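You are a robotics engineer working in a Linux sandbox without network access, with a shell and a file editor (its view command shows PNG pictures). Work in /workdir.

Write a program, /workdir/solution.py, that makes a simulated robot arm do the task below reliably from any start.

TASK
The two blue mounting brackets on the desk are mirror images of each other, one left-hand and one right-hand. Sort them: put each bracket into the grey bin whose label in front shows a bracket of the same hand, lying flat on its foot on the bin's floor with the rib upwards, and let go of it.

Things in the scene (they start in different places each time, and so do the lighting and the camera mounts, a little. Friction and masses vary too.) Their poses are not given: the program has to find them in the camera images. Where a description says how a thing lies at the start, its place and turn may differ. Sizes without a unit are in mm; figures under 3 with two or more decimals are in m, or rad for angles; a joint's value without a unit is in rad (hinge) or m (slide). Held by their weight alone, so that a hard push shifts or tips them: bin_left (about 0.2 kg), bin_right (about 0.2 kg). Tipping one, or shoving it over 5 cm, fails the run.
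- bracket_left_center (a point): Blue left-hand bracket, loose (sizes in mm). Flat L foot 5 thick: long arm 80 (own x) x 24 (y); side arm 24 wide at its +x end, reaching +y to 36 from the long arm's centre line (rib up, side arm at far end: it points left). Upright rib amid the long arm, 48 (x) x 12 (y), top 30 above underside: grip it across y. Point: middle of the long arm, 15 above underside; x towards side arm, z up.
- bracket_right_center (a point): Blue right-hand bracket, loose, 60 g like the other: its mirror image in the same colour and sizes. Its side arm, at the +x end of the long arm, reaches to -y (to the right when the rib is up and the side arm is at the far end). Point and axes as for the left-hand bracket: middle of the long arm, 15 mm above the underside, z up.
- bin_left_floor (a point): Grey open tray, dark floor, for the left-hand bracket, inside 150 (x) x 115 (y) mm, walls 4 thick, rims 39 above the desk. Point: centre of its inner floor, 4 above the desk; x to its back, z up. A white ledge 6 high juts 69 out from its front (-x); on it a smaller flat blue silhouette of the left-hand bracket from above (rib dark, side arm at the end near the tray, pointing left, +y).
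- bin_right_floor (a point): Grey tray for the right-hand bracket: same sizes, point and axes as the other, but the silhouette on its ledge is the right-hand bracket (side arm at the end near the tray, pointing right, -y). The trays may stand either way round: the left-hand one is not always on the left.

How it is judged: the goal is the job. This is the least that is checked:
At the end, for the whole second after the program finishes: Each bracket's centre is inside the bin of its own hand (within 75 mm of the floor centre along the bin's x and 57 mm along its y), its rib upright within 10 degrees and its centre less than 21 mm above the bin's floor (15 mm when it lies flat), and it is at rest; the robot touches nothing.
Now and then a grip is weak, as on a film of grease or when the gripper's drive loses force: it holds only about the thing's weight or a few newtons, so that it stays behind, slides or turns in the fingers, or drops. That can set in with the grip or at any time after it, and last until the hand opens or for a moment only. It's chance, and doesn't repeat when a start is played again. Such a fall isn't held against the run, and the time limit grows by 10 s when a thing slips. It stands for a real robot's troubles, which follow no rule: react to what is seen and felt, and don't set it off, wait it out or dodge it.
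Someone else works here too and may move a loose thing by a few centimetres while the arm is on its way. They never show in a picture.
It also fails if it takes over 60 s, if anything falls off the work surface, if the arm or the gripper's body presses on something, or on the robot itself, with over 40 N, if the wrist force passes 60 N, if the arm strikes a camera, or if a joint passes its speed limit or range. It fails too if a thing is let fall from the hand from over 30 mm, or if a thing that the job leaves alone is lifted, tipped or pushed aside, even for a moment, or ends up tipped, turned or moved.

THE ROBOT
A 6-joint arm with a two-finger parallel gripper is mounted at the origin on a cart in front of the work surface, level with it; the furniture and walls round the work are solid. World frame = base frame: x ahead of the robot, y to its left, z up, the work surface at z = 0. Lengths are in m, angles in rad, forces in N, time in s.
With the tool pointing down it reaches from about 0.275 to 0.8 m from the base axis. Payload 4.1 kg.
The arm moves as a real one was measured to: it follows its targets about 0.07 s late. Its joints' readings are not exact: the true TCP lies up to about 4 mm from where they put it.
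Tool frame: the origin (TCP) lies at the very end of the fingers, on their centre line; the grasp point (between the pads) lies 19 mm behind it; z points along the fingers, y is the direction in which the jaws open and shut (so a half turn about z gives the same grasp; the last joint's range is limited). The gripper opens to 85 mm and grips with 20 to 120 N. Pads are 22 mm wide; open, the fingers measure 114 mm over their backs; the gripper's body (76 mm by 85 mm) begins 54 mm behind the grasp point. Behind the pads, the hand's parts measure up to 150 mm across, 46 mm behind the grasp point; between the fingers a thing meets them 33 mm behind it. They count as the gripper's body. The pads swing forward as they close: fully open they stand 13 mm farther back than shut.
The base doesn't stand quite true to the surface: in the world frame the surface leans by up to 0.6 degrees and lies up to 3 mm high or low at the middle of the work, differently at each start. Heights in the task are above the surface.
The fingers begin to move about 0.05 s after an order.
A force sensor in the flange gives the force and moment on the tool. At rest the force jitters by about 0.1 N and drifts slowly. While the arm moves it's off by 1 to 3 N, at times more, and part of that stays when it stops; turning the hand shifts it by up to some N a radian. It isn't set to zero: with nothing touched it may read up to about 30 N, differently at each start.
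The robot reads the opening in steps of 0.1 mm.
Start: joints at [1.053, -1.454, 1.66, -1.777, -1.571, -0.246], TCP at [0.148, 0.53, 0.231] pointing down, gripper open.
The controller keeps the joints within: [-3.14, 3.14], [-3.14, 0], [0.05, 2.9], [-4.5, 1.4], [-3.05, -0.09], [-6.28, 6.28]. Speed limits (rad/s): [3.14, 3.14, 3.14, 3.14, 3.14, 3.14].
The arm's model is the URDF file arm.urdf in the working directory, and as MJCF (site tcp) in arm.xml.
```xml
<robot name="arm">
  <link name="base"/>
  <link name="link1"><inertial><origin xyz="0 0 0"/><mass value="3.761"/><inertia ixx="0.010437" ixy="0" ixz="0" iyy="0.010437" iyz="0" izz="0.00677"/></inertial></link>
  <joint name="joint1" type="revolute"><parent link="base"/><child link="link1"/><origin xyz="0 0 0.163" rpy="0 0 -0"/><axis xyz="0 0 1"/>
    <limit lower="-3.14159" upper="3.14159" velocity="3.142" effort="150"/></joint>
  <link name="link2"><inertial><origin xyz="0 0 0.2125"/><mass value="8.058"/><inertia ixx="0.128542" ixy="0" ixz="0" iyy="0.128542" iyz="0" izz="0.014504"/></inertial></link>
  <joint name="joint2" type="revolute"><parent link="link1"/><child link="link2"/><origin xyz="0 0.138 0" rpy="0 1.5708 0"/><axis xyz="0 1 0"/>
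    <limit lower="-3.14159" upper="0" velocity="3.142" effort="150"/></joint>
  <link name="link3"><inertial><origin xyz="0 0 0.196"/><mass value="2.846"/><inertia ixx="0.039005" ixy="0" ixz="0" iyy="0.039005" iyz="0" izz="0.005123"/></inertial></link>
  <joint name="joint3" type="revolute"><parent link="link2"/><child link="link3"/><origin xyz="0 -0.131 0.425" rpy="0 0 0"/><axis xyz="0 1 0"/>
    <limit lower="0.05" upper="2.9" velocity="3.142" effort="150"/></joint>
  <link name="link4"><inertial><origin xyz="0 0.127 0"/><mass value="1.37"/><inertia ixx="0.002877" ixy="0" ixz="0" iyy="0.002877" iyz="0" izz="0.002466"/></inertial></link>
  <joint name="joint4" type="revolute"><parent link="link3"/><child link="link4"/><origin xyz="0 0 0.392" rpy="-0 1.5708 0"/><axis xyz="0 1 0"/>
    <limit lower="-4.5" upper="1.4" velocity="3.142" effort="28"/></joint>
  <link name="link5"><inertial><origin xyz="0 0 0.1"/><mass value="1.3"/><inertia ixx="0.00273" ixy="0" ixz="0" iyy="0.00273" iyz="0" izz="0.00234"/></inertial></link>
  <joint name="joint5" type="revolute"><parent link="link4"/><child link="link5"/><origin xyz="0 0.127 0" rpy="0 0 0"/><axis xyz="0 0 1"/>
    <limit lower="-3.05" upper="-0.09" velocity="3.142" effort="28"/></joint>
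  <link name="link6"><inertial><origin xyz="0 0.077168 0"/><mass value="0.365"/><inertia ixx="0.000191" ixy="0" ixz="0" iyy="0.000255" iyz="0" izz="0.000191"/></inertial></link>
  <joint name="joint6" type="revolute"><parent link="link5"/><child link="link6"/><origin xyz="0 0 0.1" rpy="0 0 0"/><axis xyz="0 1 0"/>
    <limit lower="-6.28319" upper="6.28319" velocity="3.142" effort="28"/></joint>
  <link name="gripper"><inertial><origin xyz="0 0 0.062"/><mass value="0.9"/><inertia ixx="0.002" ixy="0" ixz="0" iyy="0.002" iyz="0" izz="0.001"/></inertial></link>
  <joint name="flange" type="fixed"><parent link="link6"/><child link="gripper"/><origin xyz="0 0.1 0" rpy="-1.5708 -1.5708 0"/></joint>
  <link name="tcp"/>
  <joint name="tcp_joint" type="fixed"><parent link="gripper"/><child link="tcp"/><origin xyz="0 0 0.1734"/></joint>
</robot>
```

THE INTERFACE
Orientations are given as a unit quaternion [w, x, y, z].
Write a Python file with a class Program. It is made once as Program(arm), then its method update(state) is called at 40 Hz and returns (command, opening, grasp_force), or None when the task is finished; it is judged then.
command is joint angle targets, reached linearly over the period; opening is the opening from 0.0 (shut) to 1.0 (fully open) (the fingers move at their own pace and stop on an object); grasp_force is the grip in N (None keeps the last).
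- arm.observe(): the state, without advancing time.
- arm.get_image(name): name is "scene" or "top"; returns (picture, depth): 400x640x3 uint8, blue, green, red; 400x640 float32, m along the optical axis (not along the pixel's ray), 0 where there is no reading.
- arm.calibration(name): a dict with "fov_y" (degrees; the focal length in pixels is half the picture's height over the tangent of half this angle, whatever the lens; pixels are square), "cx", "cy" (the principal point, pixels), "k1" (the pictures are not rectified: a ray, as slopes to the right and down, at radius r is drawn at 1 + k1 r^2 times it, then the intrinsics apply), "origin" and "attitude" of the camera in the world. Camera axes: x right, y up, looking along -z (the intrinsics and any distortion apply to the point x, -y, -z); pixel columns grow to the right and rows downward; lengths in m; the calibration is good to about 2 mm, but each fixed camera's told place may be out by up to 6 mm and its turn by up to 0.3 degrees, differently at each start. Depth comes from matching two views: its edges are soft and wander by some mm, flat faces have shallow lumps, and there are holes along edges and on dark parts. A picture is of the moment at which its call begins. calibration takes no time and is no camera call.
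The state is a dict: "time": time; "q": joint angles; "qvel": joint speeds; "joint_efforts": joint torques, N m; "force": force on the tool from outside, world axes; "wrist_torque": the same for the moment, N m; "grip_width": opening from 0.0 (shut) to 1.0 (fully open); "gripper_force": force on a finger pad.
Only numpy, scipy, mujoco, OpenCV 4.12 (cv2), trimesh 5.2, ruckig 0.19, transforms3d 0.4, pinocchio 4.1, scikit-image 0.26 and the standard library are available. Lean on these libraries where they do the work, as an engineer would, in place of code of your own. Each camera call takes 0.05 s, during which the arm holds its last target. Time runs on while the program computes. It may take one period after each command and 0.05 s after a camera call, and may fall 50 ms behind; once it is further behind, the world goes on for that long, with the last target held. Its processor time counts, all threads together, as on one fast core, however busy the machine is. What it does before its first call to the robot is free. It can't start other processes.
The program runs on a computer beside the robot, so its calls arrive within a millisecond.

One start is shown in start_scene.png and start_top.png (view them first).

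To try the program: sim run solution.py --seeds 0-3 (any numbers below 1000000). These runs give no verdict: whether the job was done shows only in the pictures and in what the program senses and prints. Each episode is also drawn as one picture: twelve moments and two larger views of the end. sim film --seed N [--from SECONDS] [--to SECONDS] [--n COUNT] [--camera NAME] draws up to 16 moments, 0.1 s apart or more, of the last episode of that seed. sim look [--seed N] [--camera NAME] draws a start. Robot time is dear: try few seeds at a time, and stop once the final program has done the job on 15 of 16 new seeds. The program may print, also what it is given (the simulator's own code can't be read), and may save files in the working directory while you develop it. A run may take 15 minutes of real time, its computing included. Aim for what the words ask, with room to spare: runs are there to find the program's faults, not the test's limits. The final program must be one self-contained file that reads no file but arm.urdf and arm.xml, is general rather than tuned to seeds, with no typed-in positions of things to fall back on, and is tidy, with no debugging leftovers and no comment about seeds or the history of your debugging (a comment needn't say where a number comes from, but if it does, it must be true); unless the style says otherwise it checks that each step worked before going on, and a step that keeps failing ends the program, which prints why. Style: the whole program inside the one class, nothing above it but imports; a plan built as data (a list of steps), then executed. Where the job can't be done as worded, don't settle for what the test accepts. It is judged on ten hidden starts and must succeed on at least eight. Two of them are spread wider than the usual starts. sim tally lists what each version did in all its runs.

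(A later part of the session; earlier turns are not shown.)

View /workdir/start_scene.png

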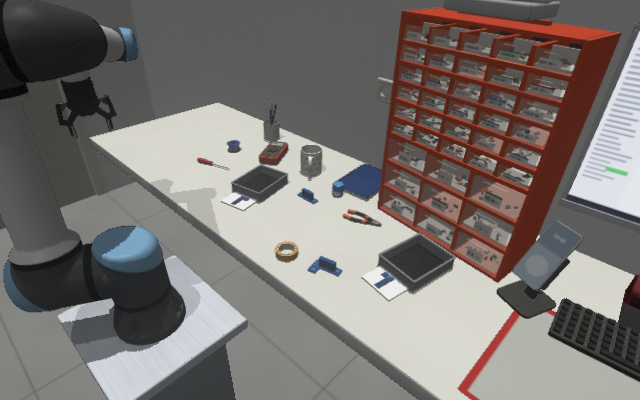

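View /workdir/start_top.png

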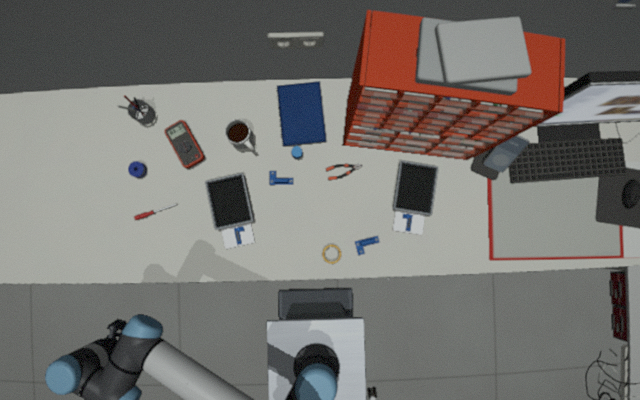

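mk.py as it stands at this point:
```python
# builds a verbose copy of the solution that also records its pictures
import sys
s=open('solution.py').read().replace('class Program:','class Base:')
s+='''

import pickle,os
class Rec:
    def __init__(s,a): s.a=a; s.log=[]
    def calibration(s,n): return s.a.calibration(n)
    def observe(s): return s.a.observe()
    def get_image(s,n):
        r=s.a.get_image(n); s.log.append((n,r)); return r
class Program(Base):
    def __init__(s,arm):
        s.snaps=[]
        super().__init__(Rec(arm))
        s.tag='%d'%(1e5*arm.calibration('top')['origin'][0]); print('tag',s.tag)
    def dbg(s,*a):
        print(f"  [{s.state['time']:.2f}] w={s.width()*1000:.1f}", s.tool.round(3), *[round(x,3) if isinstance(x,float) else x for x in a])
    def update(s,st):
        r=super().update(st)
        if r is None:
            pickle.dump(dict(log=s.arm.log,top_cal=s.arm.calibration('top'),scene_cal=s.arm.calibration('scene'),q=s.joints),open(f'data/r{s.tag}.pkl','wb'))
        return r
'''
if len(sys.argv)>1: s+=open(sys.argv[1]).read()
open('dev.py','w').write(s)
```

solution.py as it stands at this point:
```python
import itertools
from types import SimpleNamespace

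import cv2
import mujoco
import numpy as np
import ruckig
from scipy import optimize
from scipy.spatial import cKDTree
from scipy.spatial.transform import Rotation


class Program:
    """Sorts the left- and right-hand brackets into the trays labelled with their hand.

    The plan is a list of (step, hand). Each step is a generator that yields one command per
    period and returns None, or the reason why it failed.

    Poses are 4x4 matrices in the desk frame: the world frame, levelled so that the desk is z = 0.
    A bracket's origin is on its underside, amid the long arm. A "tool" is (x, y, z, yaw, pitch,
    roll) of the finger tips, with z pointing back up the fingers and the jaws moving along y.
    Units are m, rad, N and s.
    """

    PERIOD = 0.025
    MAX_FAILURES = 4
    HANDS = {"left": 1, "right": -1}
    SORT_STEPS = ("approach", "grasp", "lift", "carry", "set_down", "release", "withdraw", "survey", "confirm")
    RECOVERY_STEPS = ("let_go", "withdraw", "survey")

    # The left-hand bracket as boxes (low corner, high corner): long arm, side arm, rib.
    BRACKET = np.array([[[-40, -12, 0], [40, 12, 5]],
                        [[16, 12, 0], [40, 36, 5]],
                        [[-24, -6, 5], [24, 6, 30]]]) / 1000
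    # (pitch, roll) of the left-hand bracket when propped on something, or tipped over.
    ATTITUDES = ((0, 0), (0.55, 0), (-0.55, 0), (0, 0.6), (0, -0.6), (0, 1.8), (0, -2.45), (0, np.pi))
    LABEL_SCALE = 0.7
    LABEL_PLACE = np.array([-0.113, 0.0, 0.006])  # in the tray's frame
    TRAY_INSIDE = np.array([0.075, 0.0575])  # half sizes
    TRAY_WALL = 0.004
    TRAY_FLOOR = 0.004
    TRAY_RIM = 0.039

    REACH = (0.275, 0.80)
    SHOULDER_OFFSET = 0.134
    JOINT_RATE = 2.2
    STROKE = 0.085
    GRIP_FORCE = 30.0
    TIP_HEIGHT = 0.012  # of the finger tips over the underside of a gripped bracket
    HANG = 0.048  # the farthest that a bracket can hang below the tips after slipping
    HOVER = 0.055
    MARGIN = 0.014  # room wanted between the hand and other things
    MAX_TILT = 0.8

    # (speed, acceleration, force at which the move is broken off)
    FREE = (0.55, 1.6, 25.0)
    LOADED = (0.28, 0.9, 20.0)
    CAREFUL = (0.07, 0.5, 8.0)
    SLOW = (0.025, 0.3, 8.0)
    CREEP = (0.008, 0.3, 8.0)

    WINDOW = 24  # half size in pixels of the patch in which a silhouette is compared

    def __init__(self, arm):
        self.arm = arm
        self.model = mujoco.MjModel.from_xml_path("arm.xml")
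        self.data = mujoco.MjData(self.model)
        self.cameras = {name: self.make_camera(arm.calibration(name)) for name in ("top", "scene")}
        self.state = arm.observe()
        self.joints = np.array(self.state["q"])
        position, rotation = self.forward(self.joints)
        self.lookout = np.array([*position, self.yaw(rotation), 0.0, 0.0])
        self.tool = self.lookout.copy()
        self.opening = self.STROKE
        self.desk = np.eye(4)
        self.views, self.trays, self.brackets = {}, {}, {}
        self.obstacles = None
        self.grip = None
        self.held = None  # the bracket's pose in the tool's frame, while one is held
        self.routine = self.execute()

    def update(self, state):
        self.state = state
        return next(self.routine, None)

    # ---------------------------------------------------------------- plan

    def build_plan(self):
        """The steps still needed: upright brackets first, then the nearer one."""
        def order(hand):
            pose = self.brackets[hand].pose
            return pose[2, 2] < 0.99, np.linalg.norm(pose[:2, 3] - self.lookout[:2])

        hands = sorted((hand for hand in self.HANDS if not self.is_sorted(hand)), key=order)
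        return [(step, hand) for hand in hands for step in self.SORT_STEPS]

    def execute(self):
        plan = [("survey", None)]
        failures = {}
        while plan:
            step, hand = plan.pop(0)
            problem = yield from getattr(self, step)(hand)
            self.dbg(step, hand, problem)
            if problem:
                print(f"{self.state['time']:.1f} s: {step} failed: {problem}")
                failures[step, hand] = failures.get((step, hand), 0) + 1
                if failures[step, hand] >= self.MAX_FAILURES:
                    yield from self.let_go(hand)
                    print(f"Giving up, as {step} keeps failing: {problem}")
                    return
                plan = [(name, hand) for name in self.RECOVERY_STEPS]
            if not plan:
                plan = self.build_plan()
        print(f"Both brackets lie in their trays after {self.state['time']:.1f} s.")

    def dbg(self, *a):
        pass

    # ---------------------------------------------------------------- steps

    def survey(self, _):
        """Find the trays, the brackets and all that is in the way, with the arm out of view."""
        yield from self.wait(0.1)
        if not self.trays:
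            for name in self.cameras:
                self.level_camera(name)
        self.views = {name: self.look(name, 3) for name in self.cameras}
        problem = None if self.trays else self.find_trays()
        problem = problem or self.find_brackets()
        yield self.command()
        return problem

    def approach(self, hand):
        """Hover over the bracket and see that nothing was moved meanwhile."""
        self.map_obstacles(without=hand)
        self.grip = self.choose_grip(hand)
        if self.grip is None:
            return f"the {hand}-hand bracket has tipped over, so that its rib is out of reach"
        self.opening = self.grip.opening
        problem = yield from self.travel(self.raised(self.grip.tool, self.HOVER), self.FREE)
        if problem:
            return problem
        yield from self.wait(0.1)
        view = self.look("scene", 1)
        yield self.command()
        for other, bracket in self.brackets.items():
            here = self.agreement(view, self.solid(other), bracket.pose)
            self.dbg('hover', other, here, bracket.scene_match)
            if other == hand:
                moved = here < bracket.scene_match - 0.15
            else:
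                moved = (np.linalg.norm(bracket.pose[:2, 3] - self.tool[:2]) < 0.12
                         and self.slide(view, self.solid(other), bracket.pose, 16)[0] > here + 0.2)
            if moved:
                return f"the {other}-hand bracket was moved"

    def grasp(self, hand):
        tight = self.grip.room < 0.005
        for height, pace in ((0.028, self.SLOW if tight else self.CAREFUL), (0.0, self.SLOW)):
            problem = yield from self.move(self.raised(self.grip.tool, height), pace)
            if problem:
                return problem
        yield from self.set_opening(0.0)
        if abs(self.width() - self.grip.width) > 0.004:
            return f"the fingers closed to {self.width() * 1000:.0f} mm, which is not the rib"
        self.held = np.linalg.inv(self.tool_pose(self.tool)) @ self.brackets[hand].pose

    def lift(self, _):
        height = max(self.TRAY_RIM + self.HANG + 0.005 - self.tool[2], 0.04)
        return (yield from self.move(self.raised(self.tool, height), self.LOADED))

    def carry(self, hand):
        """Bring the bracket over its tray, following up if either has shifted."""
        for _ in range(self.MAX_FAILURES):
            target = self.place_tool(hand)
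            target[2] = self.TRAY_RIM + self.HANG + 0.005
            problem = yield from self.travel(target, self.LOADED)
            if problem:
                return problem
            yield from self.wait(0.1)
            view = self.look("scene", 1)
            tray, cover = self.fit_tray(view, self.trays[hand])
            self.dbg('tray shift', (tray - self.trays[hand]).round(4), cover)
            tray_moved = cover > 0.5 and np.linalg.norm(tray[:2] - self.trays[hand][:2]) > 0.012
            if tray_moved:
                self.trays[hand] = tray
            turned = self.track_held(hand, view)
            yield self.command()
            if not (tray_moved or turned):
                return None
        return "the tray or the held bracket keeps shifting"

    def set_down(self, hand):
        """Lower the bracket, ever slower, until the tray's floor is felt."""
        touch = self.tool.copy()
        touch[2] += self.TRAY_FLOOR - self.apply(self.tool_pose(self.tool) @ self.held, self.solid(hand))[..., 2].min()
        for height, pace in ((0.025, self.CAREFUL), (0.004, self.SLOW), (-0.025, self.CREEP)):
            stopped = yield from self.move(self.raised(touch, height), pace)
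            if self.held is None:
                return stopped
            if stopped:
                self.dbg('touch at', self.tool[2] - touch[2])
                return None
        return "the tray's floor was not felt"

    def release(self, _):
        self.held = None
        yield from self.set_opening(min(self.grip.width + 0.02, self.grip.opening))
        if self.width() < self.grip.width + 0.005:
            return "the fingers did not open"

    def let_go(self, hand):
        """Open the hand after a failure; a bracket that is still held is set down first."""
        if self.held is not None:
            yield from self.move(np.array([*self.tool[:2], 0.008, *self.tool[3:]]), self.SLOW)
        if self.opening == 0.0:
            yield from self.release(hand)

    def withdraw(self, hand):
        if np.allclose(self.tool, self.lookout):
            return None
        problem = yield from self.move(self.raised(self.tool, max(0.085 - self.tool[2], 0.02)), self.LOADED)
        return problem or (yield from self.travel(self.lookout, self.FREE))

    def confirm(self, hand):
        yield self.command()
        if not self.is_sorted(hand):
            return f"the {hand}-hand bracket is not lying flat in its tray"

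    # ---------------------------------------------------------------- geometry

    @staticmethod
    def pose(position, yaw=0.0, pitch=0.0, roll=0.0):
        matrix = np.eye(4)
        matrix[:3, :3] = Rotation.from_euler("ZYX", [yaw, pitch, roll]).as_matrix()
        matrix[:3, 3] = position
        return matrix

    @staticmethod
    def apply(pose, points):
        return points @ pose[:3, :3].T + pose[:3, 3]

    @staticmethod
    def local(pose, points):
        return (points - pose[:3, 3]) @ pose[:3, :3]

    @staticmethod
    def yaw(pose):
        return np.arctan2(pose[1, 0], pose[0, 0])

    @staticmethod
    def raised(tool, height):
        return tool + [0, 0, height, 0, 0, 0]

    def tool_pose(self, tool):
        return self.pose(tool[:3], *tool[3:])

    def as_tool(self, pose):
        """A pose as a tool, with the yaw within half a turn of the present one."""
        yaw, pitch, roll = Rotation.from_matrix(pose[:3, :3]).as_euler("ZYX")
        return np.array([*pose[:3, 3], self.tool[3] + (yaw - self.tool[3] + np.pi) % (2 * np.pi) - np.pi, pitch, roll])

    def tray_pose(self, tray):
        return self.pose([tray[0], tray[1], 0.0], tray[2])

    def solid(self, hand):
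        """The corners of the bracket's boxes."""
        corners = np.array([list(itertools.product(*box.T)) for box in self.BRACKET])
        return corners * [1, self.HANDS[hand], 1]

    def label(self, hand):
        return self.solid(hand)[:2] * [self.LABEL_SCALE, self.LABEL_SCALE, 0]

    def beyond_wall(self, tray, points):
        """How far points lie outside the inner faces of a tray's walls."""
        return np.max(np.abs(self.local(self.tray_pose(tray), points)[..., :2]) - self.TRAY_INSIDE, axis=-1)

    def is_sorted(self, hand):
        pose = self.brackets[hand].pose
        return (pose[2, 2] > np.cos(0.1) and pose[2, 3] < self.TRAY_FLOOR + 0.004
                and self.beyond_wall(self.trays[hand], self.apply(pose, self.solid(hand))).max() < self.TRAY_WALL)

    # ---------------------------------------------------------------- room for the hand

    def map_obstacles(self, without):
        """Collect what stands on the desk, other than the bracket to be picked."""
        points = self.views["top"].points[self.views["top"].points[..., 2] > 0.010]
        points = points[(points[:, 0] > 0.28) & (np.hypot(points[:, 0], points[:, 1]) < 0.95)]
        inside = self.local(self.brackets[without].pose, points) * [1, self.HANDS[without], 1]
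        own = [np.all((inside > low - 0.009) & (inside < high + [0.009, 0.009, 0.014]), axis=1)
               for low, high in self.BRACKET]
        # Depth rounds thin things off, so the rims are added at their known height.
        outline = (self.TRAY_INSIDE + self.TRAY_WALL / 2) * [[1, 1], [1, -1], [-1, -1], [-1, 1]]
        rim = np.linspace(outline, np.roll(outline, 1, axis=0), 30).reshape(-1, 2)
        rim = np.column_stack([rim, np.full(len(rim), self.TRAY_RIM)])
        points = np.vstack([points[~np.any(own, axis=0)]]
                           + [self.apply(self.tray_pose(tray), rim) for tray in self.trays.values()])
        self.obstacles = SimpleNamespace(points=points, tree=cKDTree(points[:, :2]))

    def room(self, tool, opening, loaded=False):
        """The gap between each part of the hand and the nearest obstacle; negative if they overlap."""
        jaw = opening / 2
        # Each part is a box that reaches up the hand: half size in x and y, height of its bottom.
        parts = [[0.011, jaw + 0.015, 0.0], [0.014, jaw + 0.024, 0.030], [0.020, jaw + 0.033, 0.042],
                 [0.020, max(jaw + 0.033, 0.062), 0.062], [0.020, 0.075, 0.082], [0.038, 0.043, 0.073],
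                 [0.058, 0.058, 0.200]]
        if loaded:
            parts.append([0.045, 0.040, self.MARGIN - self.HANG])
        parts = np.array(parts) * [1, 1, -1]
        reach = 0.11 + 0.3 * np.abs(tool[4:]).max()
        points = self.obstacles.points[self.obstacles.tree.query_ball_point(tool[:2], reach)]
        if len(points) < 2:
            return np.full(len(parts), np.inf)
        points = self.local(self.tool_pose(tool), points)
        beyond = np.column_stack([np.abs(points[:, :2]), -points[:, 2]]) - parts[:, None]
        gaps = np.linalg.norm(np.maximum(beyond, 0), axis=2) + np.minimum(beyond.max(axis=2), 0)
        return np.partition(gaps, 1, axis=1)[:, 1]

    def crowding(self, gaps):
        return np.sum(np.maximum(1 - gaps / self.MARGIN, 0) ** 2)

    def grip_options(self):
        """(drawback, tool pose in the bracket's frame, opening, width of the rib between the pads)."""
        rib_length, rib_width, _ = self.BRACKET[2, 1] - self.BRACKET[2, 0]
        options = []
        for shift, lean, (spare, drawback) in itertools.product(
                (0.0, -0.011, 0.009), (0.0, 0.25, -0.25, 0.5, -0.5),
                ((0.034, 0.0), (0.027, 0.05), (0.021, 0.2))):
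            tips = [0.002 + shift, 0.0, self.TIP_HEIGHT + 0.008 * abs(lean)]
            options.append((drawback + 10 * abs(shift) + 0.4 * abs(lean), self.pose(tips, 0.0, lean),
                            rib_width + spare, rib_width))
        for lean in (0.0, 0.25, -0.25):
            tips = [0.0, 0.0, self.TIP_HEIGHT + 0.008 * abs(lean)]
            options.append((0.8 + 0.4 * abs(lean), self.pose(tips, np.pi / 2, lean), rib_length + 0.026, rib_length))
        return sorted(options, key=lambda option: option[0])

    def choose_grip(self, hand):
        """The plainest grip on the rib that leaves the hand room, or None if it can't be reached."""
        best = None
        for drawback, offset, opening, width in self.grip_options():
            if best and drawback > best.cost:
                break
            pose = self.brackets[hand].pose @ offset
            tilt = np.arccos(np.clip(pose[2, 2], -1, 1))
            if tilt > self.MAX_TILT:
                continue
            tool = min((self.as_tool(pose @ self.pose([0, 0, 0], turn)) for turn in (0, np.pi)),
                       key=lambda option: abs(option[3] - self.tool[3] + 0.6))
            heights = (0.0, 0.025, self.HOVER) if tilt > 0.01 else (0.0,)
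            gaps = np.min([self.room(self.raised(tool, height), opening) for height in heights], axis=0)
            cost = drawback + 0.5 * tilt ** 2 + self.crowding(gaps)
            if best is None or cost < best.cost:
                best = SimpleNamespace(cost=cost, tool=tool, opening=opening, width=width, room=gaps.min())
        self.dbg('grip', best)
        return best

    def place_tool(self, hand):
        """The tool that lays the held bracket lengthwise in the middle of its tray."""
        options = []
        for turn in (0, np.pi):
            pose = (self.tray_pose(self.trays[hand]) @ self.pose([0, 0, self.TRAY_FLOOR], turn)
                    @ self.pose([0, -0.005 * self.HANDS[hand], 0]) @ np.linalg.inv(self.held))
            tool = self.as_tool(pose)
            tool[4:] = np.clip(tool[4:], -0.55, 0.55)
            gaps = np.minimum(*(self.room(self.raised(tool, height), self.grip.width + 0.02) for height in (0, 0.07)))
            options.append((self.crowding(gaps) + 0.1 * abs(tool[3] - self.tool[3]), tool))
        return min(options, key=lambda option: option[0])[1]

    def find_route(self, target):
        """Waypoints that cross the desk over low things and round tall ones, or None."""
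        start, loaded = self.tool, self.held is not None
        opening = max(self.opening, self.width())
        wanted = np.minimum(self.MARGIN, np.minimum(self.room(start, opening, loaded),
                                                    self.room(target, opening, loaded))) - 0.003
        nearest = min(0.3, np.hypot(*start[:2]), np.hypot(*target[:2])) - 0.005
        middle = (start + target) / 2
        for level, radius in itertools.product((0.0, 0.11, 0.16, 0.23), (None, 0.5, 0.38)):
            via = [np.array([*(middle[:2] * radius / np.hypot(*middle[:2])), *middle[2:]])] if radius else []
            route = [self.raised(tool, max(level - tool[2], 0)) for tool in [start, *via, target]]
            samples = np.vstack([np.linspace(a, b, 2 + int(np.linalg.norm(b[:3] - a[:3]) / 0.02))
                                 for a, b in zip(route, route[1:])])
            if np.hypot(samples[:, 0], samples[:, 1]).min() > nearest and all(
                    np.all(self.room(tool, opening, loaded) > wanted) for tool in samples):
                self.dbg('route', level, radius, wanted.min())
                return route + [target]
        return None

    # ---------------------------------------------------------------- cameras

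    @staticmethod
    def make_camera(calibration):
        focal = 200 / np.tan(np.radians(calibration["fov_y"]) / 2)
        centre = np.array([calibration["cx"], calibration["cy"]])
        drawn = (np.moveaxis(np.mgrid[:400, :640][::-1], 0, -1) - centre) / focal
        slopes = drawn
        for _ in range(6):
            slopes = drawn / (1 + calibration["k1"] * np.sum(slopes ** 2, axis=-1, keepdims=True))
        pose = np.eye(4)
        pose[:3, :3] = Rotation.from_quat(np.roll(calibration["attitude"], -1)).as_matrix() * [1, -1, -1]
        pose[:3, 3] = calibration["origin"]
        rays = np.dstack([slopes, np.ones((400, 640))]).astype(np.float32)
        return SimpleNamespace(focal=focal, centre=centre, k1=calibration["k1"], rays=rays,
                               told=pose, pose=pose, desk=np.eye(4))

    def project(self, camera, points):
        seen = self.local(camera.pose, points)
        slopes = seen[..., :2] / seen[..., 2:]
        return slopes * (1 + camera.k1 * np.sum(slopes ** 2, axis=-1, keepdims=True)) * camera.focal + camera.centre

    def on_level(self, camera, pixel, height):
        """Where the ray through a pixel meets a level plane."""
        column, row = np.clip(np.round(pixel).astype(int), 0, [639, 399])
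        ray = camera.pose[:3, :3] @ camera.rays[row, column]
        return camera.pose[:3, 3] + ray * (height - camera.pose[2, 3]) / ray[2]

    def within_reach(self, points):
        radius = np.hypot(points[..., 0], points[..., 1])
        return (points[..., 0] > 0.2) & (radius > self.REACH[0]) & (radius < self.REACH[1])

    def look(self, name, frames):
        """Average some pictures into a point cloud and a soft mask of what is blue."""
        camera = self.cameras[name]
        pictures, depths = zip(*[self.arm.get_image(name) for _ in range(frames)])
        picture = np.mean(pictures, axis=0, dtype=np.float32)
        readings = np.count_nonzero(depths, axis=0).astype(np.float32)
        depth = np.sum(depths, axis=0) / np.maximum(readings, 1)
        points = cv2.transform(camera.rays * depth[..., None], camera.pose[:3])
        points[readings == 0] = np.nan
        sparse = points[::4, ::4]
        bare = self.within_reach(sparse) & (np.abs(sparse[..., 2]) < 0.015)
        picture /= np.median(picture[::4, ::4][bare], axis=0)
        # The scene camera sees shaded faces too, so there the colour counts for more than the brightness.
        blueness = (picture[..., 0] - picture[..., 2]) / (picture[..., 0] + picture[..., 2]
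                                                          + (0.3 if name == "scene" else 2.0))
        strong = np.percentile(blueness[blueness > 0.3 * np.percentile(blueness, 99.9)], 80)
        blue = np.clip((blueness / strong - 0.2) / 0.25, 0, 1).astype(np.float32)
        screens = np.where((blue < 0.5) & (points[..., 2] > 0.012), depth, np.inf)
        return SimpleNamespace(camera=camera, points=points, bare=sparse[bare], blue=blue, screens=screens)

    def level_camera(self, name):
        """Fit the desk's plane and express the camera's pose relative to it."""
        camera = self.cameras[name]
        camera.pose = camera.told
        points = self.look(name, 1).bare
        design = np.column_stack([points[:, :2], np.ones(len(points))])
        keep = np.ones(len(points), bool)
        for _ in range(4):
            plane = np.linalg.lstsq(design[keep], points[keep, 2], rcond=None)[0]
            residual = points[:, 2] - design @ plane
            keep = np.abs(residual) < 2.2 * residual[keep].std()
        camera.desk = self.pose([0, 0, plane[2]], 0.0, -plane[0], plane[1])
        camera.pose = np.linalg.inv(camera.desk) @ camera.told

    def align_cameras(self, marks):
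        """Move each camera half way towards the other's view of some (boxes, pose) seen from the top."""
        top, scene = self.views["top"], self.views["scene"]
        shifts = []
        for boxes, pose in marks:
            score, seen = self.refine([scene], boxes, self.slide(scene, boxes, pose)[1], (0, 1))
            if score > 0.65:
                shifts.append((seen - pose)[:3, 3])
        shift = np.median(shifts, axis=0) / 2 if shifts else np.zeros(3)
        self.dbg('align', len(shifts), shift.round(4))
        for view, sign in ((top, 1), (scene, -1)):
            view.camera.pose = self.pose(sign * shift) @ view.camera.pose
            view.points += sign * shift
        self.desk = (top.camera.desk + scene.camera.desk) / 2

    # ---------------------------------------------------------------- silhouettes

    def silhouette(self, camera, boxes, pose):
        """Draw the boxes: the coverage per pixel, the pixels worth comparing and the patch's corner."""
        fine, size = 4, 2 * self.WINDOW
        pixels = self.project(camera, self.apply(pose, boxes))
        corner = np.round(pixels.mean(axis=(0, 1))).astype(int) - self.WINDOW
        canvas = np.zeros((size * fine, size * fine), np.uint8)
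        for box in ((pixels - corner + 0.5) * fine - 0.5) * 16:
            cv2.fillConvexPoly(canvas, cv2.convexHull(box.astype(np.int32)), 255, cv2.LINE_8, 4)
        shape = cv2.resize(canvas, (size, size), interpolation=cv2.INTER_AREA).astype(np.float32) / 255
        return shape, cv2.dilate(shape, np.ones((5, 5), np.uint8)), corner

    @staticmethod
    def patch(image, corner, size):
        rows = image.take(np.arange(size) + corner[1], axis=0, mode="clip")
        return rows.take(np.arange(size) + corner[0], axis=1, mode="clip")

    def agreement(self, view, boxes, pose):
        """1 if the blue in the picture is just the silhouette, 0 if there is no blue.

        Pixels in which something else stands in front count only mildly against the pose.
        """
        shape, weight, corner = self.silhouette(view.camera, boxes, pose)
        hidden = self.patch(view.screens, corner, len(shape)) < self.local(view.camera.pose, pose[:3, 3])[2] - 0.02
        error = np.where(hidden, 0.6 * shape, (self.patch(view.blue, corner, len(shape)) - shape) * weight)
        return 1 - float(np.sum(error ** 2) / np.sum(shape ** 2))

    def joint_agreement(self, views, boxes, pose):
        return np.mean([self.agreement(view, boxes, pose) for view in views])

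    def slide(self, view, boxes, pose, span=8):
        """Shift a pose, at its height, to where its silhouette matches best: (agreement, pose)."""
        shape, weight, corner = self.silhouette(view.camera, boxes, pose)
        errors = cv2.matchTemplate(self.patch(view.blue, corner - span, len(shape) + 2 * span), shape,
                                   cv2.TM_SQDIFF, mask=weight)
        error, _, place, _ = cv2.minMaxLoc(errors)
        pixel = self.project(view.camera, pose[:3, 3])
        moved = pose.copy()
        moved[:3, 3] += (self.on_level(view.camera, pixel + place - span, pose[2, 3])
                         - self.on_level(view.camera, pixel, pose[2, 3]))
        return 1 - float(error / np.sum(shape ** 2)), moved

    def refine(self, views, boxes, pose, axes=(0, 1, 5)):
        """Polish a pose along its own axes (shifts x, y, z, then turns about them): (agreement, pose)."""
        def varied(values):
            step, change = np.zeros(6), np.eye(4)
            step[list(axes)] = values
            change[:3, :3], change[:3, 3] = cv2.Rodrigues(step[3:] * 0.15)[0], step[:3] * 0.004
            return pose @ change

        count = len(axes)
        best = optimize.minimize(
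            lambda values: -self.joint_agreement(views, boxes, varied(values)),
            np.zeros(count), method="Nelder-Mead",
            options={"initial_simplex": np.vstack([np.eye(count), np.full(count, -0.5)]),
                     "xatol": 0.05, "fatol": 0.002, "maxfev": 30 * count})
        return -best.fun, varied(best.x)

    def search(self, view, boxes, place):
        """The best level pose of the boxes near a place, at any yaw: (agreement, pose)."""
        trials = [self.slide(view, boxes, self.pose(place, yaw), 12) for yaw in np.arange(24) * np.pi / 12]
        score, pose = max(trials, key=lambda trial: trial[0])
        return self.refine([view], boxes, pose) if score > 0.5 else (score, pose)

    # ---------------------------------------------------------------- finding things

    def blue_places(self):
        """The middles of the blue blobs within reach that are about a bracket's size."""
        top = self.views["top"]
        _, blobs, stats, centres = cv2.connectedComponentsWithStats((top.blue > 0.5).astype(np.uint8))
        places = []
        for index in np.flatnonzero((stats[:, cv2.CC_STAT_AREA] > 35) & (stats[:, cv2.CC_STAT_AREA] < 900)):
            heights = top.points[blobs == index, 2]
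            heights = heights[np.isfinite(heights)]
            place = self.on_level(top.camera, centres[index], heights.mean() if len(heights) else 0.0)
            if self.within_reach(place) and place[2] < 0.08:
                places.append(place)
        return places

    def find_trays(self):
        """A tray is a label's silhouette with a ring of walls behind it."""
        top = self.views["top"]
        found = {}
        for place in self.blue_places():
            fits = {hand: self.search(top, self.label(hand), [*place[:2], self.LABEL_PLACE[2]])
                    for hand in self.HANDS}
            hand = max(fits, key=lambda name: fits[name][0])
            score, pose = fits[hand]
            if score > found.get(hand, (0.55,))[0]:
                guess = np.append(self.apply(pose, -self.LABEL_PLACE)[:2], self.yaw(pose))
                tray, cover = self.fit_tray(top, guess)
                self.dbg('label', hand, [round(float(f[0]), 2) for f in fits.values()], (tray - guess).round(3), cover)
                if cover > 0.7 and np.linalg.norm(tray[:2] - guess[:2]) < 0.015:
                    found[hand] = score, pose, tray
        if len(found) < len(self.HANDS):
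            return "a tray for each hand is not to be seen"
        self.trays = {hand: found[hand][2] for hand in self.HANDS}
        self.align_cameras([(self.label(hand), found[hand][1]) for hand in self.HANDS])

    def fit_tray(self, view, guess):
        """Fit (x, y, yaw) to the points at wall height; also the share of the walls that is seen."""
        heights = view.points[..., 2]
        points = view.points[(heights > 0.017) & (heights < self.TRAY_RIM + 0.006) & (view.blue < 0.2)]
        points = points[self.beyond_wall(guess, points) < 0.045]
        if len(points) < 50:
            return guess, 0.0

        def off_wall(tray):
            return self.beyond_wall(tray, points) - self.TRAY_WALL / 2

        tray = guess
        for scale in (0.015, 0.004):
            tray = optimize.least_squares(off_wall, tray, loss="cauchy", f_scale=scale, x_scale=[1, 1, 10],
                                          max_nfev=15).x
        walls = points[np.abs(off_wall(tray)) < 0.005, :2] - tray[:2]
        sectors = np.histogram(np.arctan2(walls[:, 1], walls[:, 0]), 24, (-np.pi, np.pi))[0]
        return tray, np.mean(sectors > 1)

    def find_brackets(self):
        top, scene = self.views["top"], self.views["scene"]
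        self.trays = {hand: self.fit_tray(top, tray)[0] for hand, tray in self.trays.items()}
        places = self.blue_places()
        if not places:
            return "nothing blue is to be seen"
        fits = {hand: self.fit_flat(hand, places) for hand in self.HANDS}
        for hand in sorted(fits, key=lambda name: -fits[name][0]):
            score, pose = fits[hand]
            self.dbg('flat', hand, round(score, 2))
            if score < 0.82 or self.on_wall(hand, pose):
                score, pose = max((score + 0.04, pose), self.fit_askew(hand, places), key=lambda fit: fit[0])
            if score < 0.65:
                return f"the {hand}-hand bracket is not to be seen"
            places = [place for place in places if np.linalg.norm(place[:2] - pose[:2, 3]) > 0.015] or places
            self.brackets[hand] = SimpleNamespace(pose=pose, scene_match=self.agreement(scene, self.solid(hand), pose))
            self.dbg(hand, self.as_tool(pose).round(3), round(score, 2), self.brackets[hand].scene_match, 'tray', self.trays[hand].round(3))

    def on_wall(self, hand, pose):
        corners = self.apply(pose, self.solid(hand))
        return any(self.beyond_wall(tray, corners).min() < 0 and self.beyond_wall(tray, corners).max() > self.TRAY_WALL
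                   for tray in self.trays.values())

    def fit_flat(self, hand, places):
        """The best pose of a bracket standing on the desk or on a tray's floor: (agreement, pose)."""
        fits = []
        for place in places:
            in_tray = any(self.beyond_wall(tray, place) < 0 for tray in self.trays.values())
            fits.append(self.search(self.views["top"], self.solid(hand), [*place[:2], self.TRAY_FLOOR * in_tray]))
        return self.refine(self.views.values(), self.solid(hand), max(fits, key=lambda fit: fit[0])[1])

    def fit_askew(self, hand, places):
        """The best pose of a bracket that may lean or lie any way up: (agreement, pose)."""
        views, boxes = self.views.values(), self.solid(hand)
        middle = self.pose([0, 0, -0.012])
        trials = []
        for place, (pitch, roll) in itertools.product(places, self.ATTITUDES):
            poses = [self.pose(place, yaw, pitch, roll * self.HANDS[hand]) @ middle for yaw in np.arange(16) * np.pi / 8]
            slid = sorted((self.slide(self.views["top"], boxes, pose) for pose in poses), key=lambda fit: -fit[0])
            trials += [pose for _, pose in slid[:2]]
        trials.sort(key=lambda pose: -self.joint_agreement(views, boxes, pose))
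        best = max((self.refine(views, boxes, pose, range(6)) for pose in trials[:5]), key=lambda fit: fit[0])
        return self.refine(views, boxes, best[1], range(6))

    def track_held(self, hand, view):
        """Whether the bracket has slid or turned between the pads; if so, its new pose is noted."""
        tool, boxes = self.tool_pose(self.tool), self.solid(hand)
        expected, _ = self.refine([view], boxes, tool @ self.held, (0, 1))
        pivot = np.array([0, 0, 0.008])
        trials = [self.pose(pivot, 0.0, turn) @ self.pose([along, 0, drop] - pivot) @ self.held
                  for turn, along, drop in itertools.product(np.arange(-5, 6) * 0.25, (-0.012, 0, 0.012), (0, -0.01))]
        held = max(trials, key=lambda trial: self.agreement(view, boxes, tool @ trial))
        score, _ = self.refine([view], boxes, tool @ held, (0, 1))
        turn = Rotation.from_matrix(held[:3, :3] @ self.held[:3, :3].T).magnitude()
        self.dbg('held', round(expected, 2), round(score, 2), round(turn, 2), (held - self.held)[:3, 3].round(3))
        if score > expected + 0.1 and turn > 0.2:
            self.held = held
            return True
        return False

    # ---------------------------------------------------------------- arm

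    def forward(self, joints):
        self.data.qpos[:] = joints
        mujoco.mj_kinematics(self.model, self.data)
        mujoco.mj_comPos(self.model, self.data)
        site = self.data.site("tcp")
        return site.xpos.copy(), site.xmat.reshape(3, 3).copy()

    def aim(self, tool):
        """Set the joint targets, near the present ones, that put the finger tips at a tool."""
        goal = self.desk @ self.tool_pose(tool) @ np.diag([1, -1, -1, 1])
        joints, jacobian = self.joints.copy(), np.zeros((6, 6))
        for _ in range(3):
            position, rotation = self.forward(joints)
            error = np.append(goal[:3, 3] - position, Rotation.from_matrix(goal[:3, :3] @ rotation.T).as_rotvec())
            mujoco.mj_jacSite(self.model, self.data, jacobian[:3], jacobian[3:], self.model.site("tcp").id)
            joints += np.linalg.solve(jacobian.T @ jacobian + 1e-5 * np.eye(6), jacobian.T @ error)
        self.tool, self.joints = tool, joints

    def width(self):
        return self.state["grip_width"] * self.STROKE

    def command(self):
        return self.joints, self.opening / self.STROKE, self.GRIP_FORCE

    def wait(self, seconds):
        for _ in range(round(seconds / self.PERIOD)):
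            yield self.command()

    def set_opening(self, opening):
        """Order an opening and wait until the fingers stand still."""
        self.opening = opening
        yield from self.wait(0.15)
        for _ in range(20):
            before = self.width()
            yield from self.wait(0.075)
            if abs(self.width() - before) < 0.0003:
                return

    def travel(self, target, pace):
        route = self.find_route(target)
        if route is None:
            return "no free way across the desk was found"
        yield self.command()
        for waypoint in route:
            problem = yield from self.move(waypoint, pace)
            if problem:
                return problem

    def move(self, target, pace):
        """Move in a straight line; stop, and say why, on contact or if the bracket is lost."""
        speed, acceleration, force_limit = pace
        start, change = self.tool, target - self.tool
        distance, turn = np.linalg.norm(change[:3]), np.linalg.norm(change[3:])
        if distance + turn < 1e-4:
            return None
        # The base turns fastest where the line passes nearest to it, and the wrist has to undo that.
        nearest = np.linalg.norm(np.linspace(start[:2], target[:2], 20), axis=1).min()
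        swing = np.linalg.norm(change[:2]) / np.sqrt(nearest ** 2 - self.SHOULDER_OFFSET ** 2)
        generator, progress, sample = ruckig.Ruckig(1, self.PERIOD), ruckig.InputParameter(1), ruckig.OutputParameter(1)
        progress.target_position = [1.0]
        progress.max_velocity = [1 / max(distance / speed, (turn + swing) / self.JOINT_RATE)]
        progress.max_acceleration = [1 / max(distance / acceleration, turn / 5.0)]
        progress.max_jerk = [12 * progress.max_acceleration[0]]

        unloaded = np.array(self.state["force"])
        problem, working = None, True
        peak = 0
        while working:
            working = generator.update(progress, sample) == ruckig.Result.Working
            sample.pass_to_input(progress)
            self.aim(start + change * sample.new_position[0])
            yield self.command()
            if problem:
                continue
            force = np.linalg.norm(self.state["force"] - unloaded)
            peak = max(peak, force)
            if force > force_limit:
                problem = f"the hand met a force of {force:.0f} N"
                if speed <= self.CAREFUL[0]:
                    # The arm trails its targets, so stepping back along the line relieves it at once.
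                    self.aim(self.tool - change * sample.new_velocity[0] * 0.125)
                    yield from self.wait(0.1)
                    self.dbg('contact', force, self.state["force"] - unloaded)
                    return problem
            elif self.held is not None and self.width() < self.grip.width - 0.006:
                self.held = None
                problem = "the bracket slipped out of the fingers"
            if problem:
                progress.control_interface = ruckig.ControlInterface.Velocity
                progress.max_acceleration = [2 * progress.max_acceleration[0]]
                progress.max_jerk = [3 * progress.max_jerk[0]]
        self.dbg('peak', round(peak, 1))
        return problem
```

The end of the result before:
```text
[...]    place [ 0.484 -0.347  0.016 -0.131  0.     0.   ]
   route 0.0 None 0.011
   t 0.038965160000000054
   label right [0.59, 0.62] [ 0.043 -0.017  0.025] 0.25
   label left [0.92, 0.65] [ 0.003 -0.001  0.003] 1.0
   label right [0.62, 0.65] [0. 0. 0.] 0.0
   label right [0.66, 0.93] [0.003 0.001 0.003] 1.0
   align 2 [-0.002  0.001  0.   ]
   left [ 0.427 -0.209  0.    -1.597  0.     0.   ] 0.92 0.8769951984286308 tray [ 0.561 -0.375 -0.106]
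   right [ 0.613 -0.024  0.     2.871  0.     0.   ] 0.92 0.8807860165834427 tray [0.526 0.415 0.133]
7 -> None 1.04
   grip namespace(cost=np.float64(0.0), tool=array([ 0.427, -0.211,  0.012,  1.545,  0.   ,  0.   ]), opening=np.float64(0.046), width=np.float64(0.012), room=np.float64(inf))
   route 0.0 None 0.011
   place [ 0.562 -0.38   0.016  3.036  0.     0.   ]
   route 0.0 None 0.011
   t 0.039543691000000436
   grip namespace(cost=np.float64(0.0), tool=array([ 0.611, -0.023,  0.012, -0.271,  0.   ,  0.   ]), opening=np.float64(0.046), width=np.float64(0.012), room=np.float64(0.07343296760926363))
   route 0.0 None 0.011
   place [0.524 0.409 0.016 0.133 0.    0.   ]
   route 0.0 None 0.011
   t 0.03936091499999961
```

```bash
cd /workdir; python - <<'E'
s=open('solution.py').read()
s=s.replace('''            tool = min((self.as_tool(pose @ self.pose([0, 0, 0], turn)) for turn in (0, np.pi)),
                       key=lambda option: abs(option[3] - self.tool[3] + 0.6))
''','''            resting_yaw = self.tool[3] + np.arctan2(pose[1, 3], pose[0, 3]) - np.arctan2(self.tool[1], self.tool[0])
            tool = min((self.as_tool(pose @ self.pose([0, 0, 0], turn), resting_yaw) for turn in (0, np.pi)),
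                       key=lambda option: abs(option[3] - resting_yaw))
''')
s=s.replace('''    def as_tool(self, pose):
        """A pose as a tool, with the yaw within half a turn of the present one."""''','''    @staticmethod
    def as_tool(pose, near=0.0):
        """A pose as a tool, with the yaw within half a turn of a given one."""''')
s=s.replace("self.tool[3] + (yaw - self.tool[3] + np.pi) % (2 * np.pi) - np.pi","near + (yaw - near + np.pi) % (2 * np.pi) - np.pi")
s=s.replace("tool = self.as_tool(pose)\n","tool = self.as_tool(pose, self.tool[3])\n")
s=s.replace('''        problem = yield from self.travel(self.raised(self.grip.tool, self.HOVER), self.FREE)
''','''        hovers = [self.raised(self.grip.tool, self.HOVER + extra) for extra in (0.0, 0.03, 0.06, 0.1)]
        hovers = [tool for tool in hovers if self.room(tool, self.opening).min() > self.MARGIN / 2]
        if not hovers:
            return f"there is no room for the hand over the {hand}-hand bracket"
        problem = yield from self.travel(hovers[0], self.FREE)
''')
open('solution.py','w').write(s)
E
python mk.py; sim run dev.py --seeds 3-6 > log.txt; grep -v -e label -e align -e flat -e 'peak ' -e 'None$' log.txt
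```

```text
seed 3: ran (28.28 s, 1.11 s of it while the program computed)
  peaks (forces smoothed over 0.04 s; joint_speed as a share of its limit): {'wrist_N': 8.74, 'joint_speed': 0.77}; upsets: ['bracket_left was moved 25 mm at 2.4 s']
  printed:
    tag 41090
      [0.10] w=85.0 [0.148 0.53  0.231 1.299 0.    0.   ] left [ 0.482 -0.011  0.    -0.298  0.     0.   ] 0.93 0.892 tray [ 0.503 -0.203  0.042]
      [0.10] w=85.0 [0.148 0.53  0.231 1.299 0.    0.   ] right [ 0.663  0.184  0.    -1.486  0.     0.   ] 0.92 0.888 tray [ 0.462  0.311 -0.136]
      [1.07] w=85.0 [0.148 0.53  0.231 1.299 0.    0.   ] grip namespace(cost=np.float64(0.5503227824283976), tool=array([ 6.64169272e-01,  1.73131542e-01,  1.60000000e-02,  1.65578187e+00,
           -5.00000000e-01,  1.11022302e-16]), opening=np.float64(0.039), width=np.float64(0.012), room=np.float64(0.010946278399440384))
      [1.07] w=85.0 [0.148 0.53  0.231 1.299 0.    0.   ] route 0.0 None 0.005
      [3.06] w=39.0 [ 0.664  0.173  0.071  1.656 -0.5    0.   ] hover left 0.232 0.892
      [3.06] w=39.0 [ 0.664  0.173  0.071  1.656 -0.5    0.   ] hover right 0.904 0.888
      [6.03] w=11.1 [ 0.664  0.173  0.092  1.656 -0.5    0.   ] route 0.11 None 0.004
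      [8.23] w=11.1 [ 0.473  0.315  0.092  3.006 -0.5    0.   ] tray shift [-0.0001 -0.0056 -0.0434] 0.958
      [8.23] w=11.1 [ 0.473  0.315  0.092  3.006 -0.5    0.   ] held 0.8 0.8 0.0 [0. 0. 0.]
      [10.91] w=11.1 [ 0.473  0.315  0.021  3.006 -0.5    0.   ] contact 9.633 [0.04795868 0.66685537 0.50334164]
      [10.91] w=11.1 [ 0.473  0.315  0.021  3.006 -0.5    0.   ] touch at 0.001
      [11.83] w=32.0 [ 0.473  0.315  0.085  3.006 -0.5    0.   ] route 0.0 None 0.011
      [13.51] w=32.0 [0.148 0.53  0.231 1.299 0.    0.   ] left [ 0.469  0.01   0.    -0.287  0.     0.   ] 0.94 0.907 tray [ 0.504 -0.203  0.034]
      [13.51] w=32.0 [0.148 0.53  0.231 1.299 0.    0.   ] right [ 0.462  0.318  0.004 -0.11   0.     0.   ] 0.88 0.948 tray [ 0.461  0.312 -0.137]
      [14.09] w=32.0 [0.148 0.53  0.231 1.299 0.    0.   ] grip namespace(cost=np.float64(0.0), tool=array([ 0.47113004,  0.00974692,  0.012     , -0.28675635,  0.        ,
            0.        ]), opening=np.float64(0.046), width=np.float64(0.012), room=np.float64(0.06044082776003186))
      [14.09] w=32.0 [0.148 0.53  0.231 1.299 0.    0.   ] route 0.0 None 0.011
      [16.12] w=46.0 [ 0.471  0.01   0.067 -0.287  0.     0.   ] hover left 0.924 0.907
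      [16.12] w=46.0 [ 0.471  0.01   0.067 -0.287  0.     0.   ] hover right 0.943 0.948
      [19.12] w=11.3 [ 0.471  0.01   0.092 -0.287  0.     0.   ] route 0.0 None 0.011
      [20.44] w=11.3 [ 0.506 -0.208  0.092  0.034  0.     0.   ] tray shift [-0.0032 -0.0026  0.0086] 0.958
      [20.44] w=11.3 [ 0.506 -0.208  0.092  0.034  0.     0.   ] held 0.82 0.82 0.0 [0. 0. 0.]
      [23.32] w=11.3 [ 0.506 -0.208  0.016  0.034  0.     0.   ] contact 11.083 [1.41717921 0.6282226  0.22389224]
      [23.32] w=11.3 [ 0.506 -0.208  0.016  0.034  0.     0.   ] touch at -0.0
      [24.27] w=32.0 [ 0.506 -0.208  0.085  0.034  0.     0.   ] route 0.0 None 0.011
      [26.47] w=32.0 [0.148 0.53  0.231 1.299 0.    0.   ] right [ 0.463  0.318  0.004 -0.109  0.     0.   ] 0.88 0.951 tray [ 0.462  0.312 -0.138]
      [26.47] w=32.0 [0.148 0.53  0.231 1.299 0.    0.   ] left [ 0.505 -0.209  0.004  0.022  0.     0.   ] 0.87 0.963 tray [ 0.504 -0.203  0.043]
    Both brackets lie in their trays after 27.0 s.
seed 4: ran (27.27 s, 1.02 s of it while the program computed)
  peaks (forces smoothed over 0.04 s; joint_speed as a share of its limit): {'wrist_N': 8.81, 'joint_speed': 0.45}
  printed:
    tag 43374
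      [0.10] w=85.0 [0.148 0.53  0.231 1.299 0.    0.   ] left [ 0.598  0.043  0.    -0.431  0.     0.   ] 0.93 0.913 tray [ 0.508  0.223 -0.164]
      [0.10] w=85.0 [0.148 0.53  0.231 1.299 0.    0.   ] right [ 0.515 -0.164  0.     3.001  0.     0.   ] 0.92 0.904 tray [ 0.487 -0.342 -0.139]
      [1.02] w=85.0 [0.148 0.53  0.231 1.299 0.    0.   ] grip namespace(cost=np.float64(0.0), tool=array([ 0.60021196,  0.0418418 ,  0.012     , -0.43054665,  0.        ,
            0.        ]), opening=np.float64(0.046), width=np.float64(0.012), room=np.float64(0.0542972637169105))
      [1.02] w=85.0 [0.148 0.53  0.231 1.299 0.    0.   ] route 0.0 None 0.011
      [3.07] w=46.0 [ 0.6    0.042  0.067 -0.431  0.     0.   ] hover left 0.918 0.913
      [3.07] w=46.0 [ 0.6    0.042  0.067 -0.431  0.     0.   ] hover right 0.907 0.904
      [6.07] w=11.3 [ 0.6    0.042  0.092 -0.431  0.     0.   ] route 0.0 None 0.011
      [7.32] w=11.3 [ 0.509  0.217  0.092 -0.164  0.     0.   ] tray shift [-0.0025 -0.0012 -0.0086] 0.958
      [7.32] w=11.3 [ 0.509  0.217  0.092 -0.164  0.     0.   ] held 0.82 0.82 0.0 [0. 0. 0.]
      [10.14] w=11.3 [ 0.509  0.217  0.016 -0.164  0.     0.   ] contact 8.043 [ 0.2557015   0.28482676 -0.11511381]
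      [10.14] w=11.3 [ 0.509  0.217  0.016 -0.164  0.     0.   ] touch at 0.0
      [11.09] w=32.0 [ 0.509  0.217  0.085 -0.164  0.     0.   ] route 0.0 None 0.011
      [12.72] w=32.0 [0.148 0.53  0.231 1.299 0.    0.   ] right [ 0.515 -0.163  0.     3.013  0.     0.   ] 0.92 0.91 tray [ 0.487 -0.342 -0.128]
      [12.72] w=32.0 [0.148 0.53  0.231 1.299 0.    0.   ] left [ 0.507  0.219  0.004 -0.189  0.     0.   ] 0.9 0.976 tray [ 0.508  0.223 -0.162]
      [13.32] w=32.0 [0.148 0.53  0.231 1.299 0.    0.   ] grip namespace(cost=np.float64(0.0), tool=array([ 0.51346103, -0.1631392 ,  0.012     , -0.12862512,  0.        ,
            0.        ]), opening=np.float64(0.046), width=np.float64(0.012), room=np.float64(inf))
      [13.32] w=32.0 [0.148 0.53  0.231 1.299 0.    0.   ] route 0.0 None 0.011
      [15.57] w=46.0 [ 0.513 -0.163  0.067 -0.129  0.     0.   ] hover left 0.975 0.976
      [15.57] w=46.0 [ 0.513 -0.163  0.067 -0.129  0.     0.   ] hover right 0.913 0.91
      [18.57] w=11.3 [ 0.513 -0.163  0.092 -0.129  0.     0.   ] route 0.0 None 0.011
      [19.77] w=11.3 [ 0.484 -0.346  0.092 -0.128  0.     0.   ] tray shift [-0.0003 -0.0013  0.0035] 0.875
      [19.77] w=11.3 [ 0.484 -0.346  0.092 -0.128  0.     0.   ] held 0.84 0.84 0.0 [0. 0. 0.]
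      [21.84] w=11.0 [ 0.484 -0.346  0.022 -0.128  0.     0.   ] contact 10.19 [0.66183184 0.92469328 3.00152521]
      [21.84] w=11.0 [ 0.484 -0.346  0.022 -0.128  0.     0.   ] touch at 0.006
      [22.77] w=32.0 [ 0.484 -0.346  0.085 -0.128  0.     0.   ] route 0.0 None 0.011
      [25.34] w=32.0 [0.148 0.53  0.231 1.299 0.    0.   ] right [ 0.487 -0.343  0.004  3.005  0.     0.   ] 0.91 0.971 tray [ 0.487 -0.341 -0.126]
      [25.34] w=32.0 [0.148 0.53  0.231 1.299 0.    0.   ] left [ 0.508  0.219  0.004 -0.179  0.     0.   ] 0.89 0.975 tray [ 0.509  0.223 -0.159]
    Both brackets lie in their trays after 26.0 s.
seed 5: ran (28.22 s, 0.95 s of it while the program computed)
  peaks (forces smoothed over 0.04 s; joint_speed as a share of its limit): {'wrist_N': 7.78, 'joint_speed': 0.46}
  printed:
    tag 40027
      [0.10] w=85.0 [0.148 0.53  0.231 1.299 0.    0.   ] left [ 0.563 -0.113  0.    -0.665  0.     0.   ] 0.92 0.892 tray [ 0.565 -0.338 -0.089]
      [0.10] w=85.0 [0.148 0.53  0.231 1.299 0.    0.   ] right [ 0.554  0.062  0.    -0.553  0.     0.   ] 0.9 0.873 tray [ 0.538  0.321 -0.204]
      [1.00] w=85.0 [0.148 0.53  0.231 1.299 0.    0.   ] grip namespace(cost=np.float64(0.0), tool=array([ 0.55552583,  0.0605675 ,  0.012     , -0.55297295,  0.        ,
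            0.        ]), opening=np.float64(0.046), width=np.float64(0.012), room=np.float64(0.07940777927433472))
      [1.00] w=85.0 [0.148 0.53  0.231 1.299 0.    0.   ] route 0.0 None 0.011
      [3.05] w=46.0 [ 0.556  0.061  0.067 -0.553  0.     0.   ] hover left 0.898 0.892
      [3.05] w=46.0 [ 0.556  0.061  0.067 -0.553  0.     0.   ] hover right 0.888 0.873
      [6.05] w=11.3 [ 0.556  0.061  0.092 -0.553  0.     0.   ] route 0.0 None 0.011
      [7.53] w=11.3 [ 0.541  0.325  0.092 -0.204  0.     0.   ] tray shift [-0.0014 -0.0033  0.0105] 1.0
      [7.53] w=11.3 [ 0.541  0.325  0.092 -0.204  0.     0.   ] held 0.79 0.79 0.0 [0. 0. 0.]
      [10.25] w=11.3 [ 0.541  0.325  0.017 -0.204  0.     0.   ] contact 8.028 [ 0.40931868  0.31697881 -1.04985316]
      [10.25] w=11.3 [ 0.541  0.325  0.017 -0.204  0.     0.   ] touch at 0.001
      [11.20] w=32.0 [ 0.541  0.325  0.085 -0.204  0.     0.   ] route 0.0 None 0.011
      [12.78] w=32.0 [0.148 0.53  0.231 1.299 0.    0.   ] left [ 0.563 -0.113  0.    -0.68   0.     0.   ] 0.92 0.888 tray [ 0.566 -0.338 -0.081]
      [12.78] w=32.0 [0.148 0.53  0.231 1.299 0.    0.   ] right [ 0.54   0.327  0.004 -0.225  0.     0.   ] 0.87 0.938 tray [ 0.539  0.321 -0.196]
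      [13.42] w=32.0 [0.148 0.53  0.231 1.299 0.    0.   ] grip namespace(cost=np.float64(0.0), tool=array([ 0.56494095, -0.1141728 ,  0.012     , -0.68017841,  0.        ,
            0.        ]), opening=np.float64(0.046), width=np.float64(0.012), room=np.float64(0.06330441882723559))
      [13.42] w=32.0 [0.148 0.53  0.231 1.299 0.    0.   ] route 0.0 None 0.011
      [15.79] w=46.0 [ 0.565 -0.114  0.067 -0.68   0.     0.   ] hover left 0.926 0.888
      [15.79] w=46.0 [ 0.565 -0.114  0.067 -0.68   0.     0.   ] hover right 0.923 0.938
      [18.79] w=11.3 [ 0.565 -0.114  0.092 -0.68   0.     0.   ] route 0.0 None 0.011
      [20.14] w=11.3 [ 0.567 -0.343  0.092 -0.081  0.     0.   ] tray shift [-0.0016 -0.001   0.0154] 0.958
      [20.14] w=11.3 [ 0.567 -0.343  0.092 -0.081  0.     0.   ] held 0.77 0.77 0.0 [0. 0. 0.]
      [22.97] w=11.3 [ 0.567 -0.343  0.016 -0.081  0.     0.   ] contact 8.211 [-0.56622297 -0.04286435  0.33271765]
      [22.97] w=11.3 [ 0.567 -0.343  0.016 -0.081  0.     0.   ] touch at 0.0
      [23.92] w=32.0 [ 0.567 -0.343  0.085 -0.081  0.     0.   ] route 0.0 None 0.011
      [26.39] w=32.0 [0.148 0.53  0.231 1.299 0.    0.   ] left [ 0.568 -0.341  0.004 -0.067  0.     0.   ] 0.9 0.966 tray [ 0.566 -0.338 -0.086]
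      [26.39] w=32.0 [0.148 0.53  0.231 1.299 0.    0.   ] right [ 0.54   0.327  0.004 -0.209  0.     0.   ] 0.88 0.941 tray [ 0.539  0.321 -0.206]
    Both brackets lie in their trays after 26.9 s.
seed 6: ran (27.61 s, 0.96 s of it while the program computed)
  peaks (forces smoothed over 0.04 s; joint_speed as a share of its limit): {'wrist_N': 7.1, 'joint_speed': 0.42}
  printed:
    tag 41790
      [0.10] w=85.0 [0.148 0.53  0.231 1.299 0.    0.   ] right [ 0.527 -0.026  0.    -2.421  0.     0.   ] 0.92 0.881 tray [ 0.506 -0.201 -0.097]
      [0.10] w=85.0 [0.148 0.53  0.231 1.299 0.    0.   ] left [ 0.565  0.195  0.    -2.977  0.     0.   ] 0.92 0.902 tray [ 0.457  0.375 -0.061]
      [1.07] w=85.0 [0.148 0.53  0.231 1.299 0.    0.   ] grip namespace(cost=np.float64(0.0), tool=array([0.56266211, 0.19431688, 0.012     , 0.16412043, 0.        ,
           0.        ]), opening=np.float64(0.046), width=np.float64(0.012), room=np.float64(inf))
      [1.07] w=85.0 [0.148 0.53  0.231 1.299 0.    0.   ] route 0.0 None 0.011
      [2.73] w=46.0 [0.563 0.194 0.067 0.164 0.    0.   ] hover right 0.879 0.881
      [2.73] w=46.0 [0.563 0.194 0.067 0.164 0.    0.   ] hover left 0.908 0.902
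      [5.72] w=11.1 [0.563 0.194 0.092 0.164 0.    0.   ] route 0.0 None 0.011
      [7.03] w=11.3 [ 0.456  0.38   0.092 -0.061  0.     0.   ] tray shift [ 0.0011 -0.0046  0.0072] 1.0
      [7.03] w=11.3 [ 0.456  0.38   0.092 -0.061  0.     0.   ] held 0.85 0.85 0.0 [0. 0. 0.]
      [10.75] w=11.5 [ 0.456  0.38   0.009 -0.061  0.     0.   ] contact 9.944 [-1.55670304 -0.31866176  0.93268322]
      [10.75] w=11.5 [ 0.456  0.38   0.009 -0.061  0.     0.   ] touch at -0.007
      [11.72] w=32.0 [ 0.456  0.38   0.085 -0.061  0.     0.   ] route 0.0 None 0.011
      [13.15] w=32.0 [0.148 0.53  0.231 1.299 0.    0.   ] left [0.457 0.38  0.004 3.069 0.    0.   ] 0.93 0.949 tray [ 0.458  0.375 -0.058]
      [13.15] w=32.0 [0.148 0.53  0.231 1.299 0.    0.   ] right [ 0.527 -0.026  0.    -2.414  0.     0.   ] 0.92 0.885 tray [ 0.505 -0.201 -0.093]
      [13.72] w=32.0 [0.148 0.53  0.231 1.299 0.    0.   ] grip namespace(cost=np.float64(0.0), tool=array([ 0.52569548, -0.02724071,  0.012     ,  0.72746946,  0.        ,
            0.        ]), opening=np.float64(0.046), width=np.float64(0.012), room=np.float64(inf))
      [13.72] w=32.0 [0.148 0.53  0.231 1.299 0.    0.   ] route 0.0 None 0.011
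      [15.62] w=46.0 [ 0.526 -0.027  0.067  0.727  0.     0.   ] hover right 0.907 0.885
      [15.62] w=46.0 [ 0.526 -0.027  0.067  0.727  0.     0.   ] hover left 0.929 0.949
      [18.62] w=11.1 [ 0.526 -0.027  0.092  0.727  0.     0.   ] route 0.0 None 0.011
      [19.80] w=11.1 [ 0.503 -0.206  0.092 -0.093  0.     0.   ] tray shift [-0.0021  0.0004  0.0258] 0.875
      [19.80] w=11.1 [ 0.503 -0.206  0.092 -0.093  0.     0.   ] held 0.85 0.85 0.0 [0. 0. 0.]
      [22.57] w=11.1 [ 0.503 -0.206  0.017 -0.093  0.     0.   ] contact 9.456 [-1.19559303 -0.0102702  -0.15614262]
      [22.57] w=11.1 [ 0.503 -0.206  0.017 -0.093  0.     0.   ] touch at 0.001
      [23.52] w=32.0 [ 0.503 -0.206  0.085 -0.093  0.     0.   ] route 0.0 None 0.011
      [25.77] w=32.0 [0.148 0.53  0.231 1.299 0.    0.   ] right [ 0.505 -0.204  0.004  3.045  0.     0.   ] 0.94 0.975 tray [ 0.505 -0.201 -0.09 ]
      [25.77] w=32.0 [0.148 0.53  0.231 1.299 0.    0.   ] left [0.457 0.38  0.004 3.072 0.    0.   ] 0.93 0.949 tray [ 0.458  0.375 -0.056]
    Both brackets lie in their trays after 26.3 s.
seed 3 drawn, picture: /workdir/pics/film_16_3.png
seed 4 drawn, picture: /workdir/pics/film_16_4.png
seed 5 drawn, picture: /workdir/pics/film_16_5.png
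seed 6 drawn, picture: /workdir/pics/film_16_6.png
4 run
```

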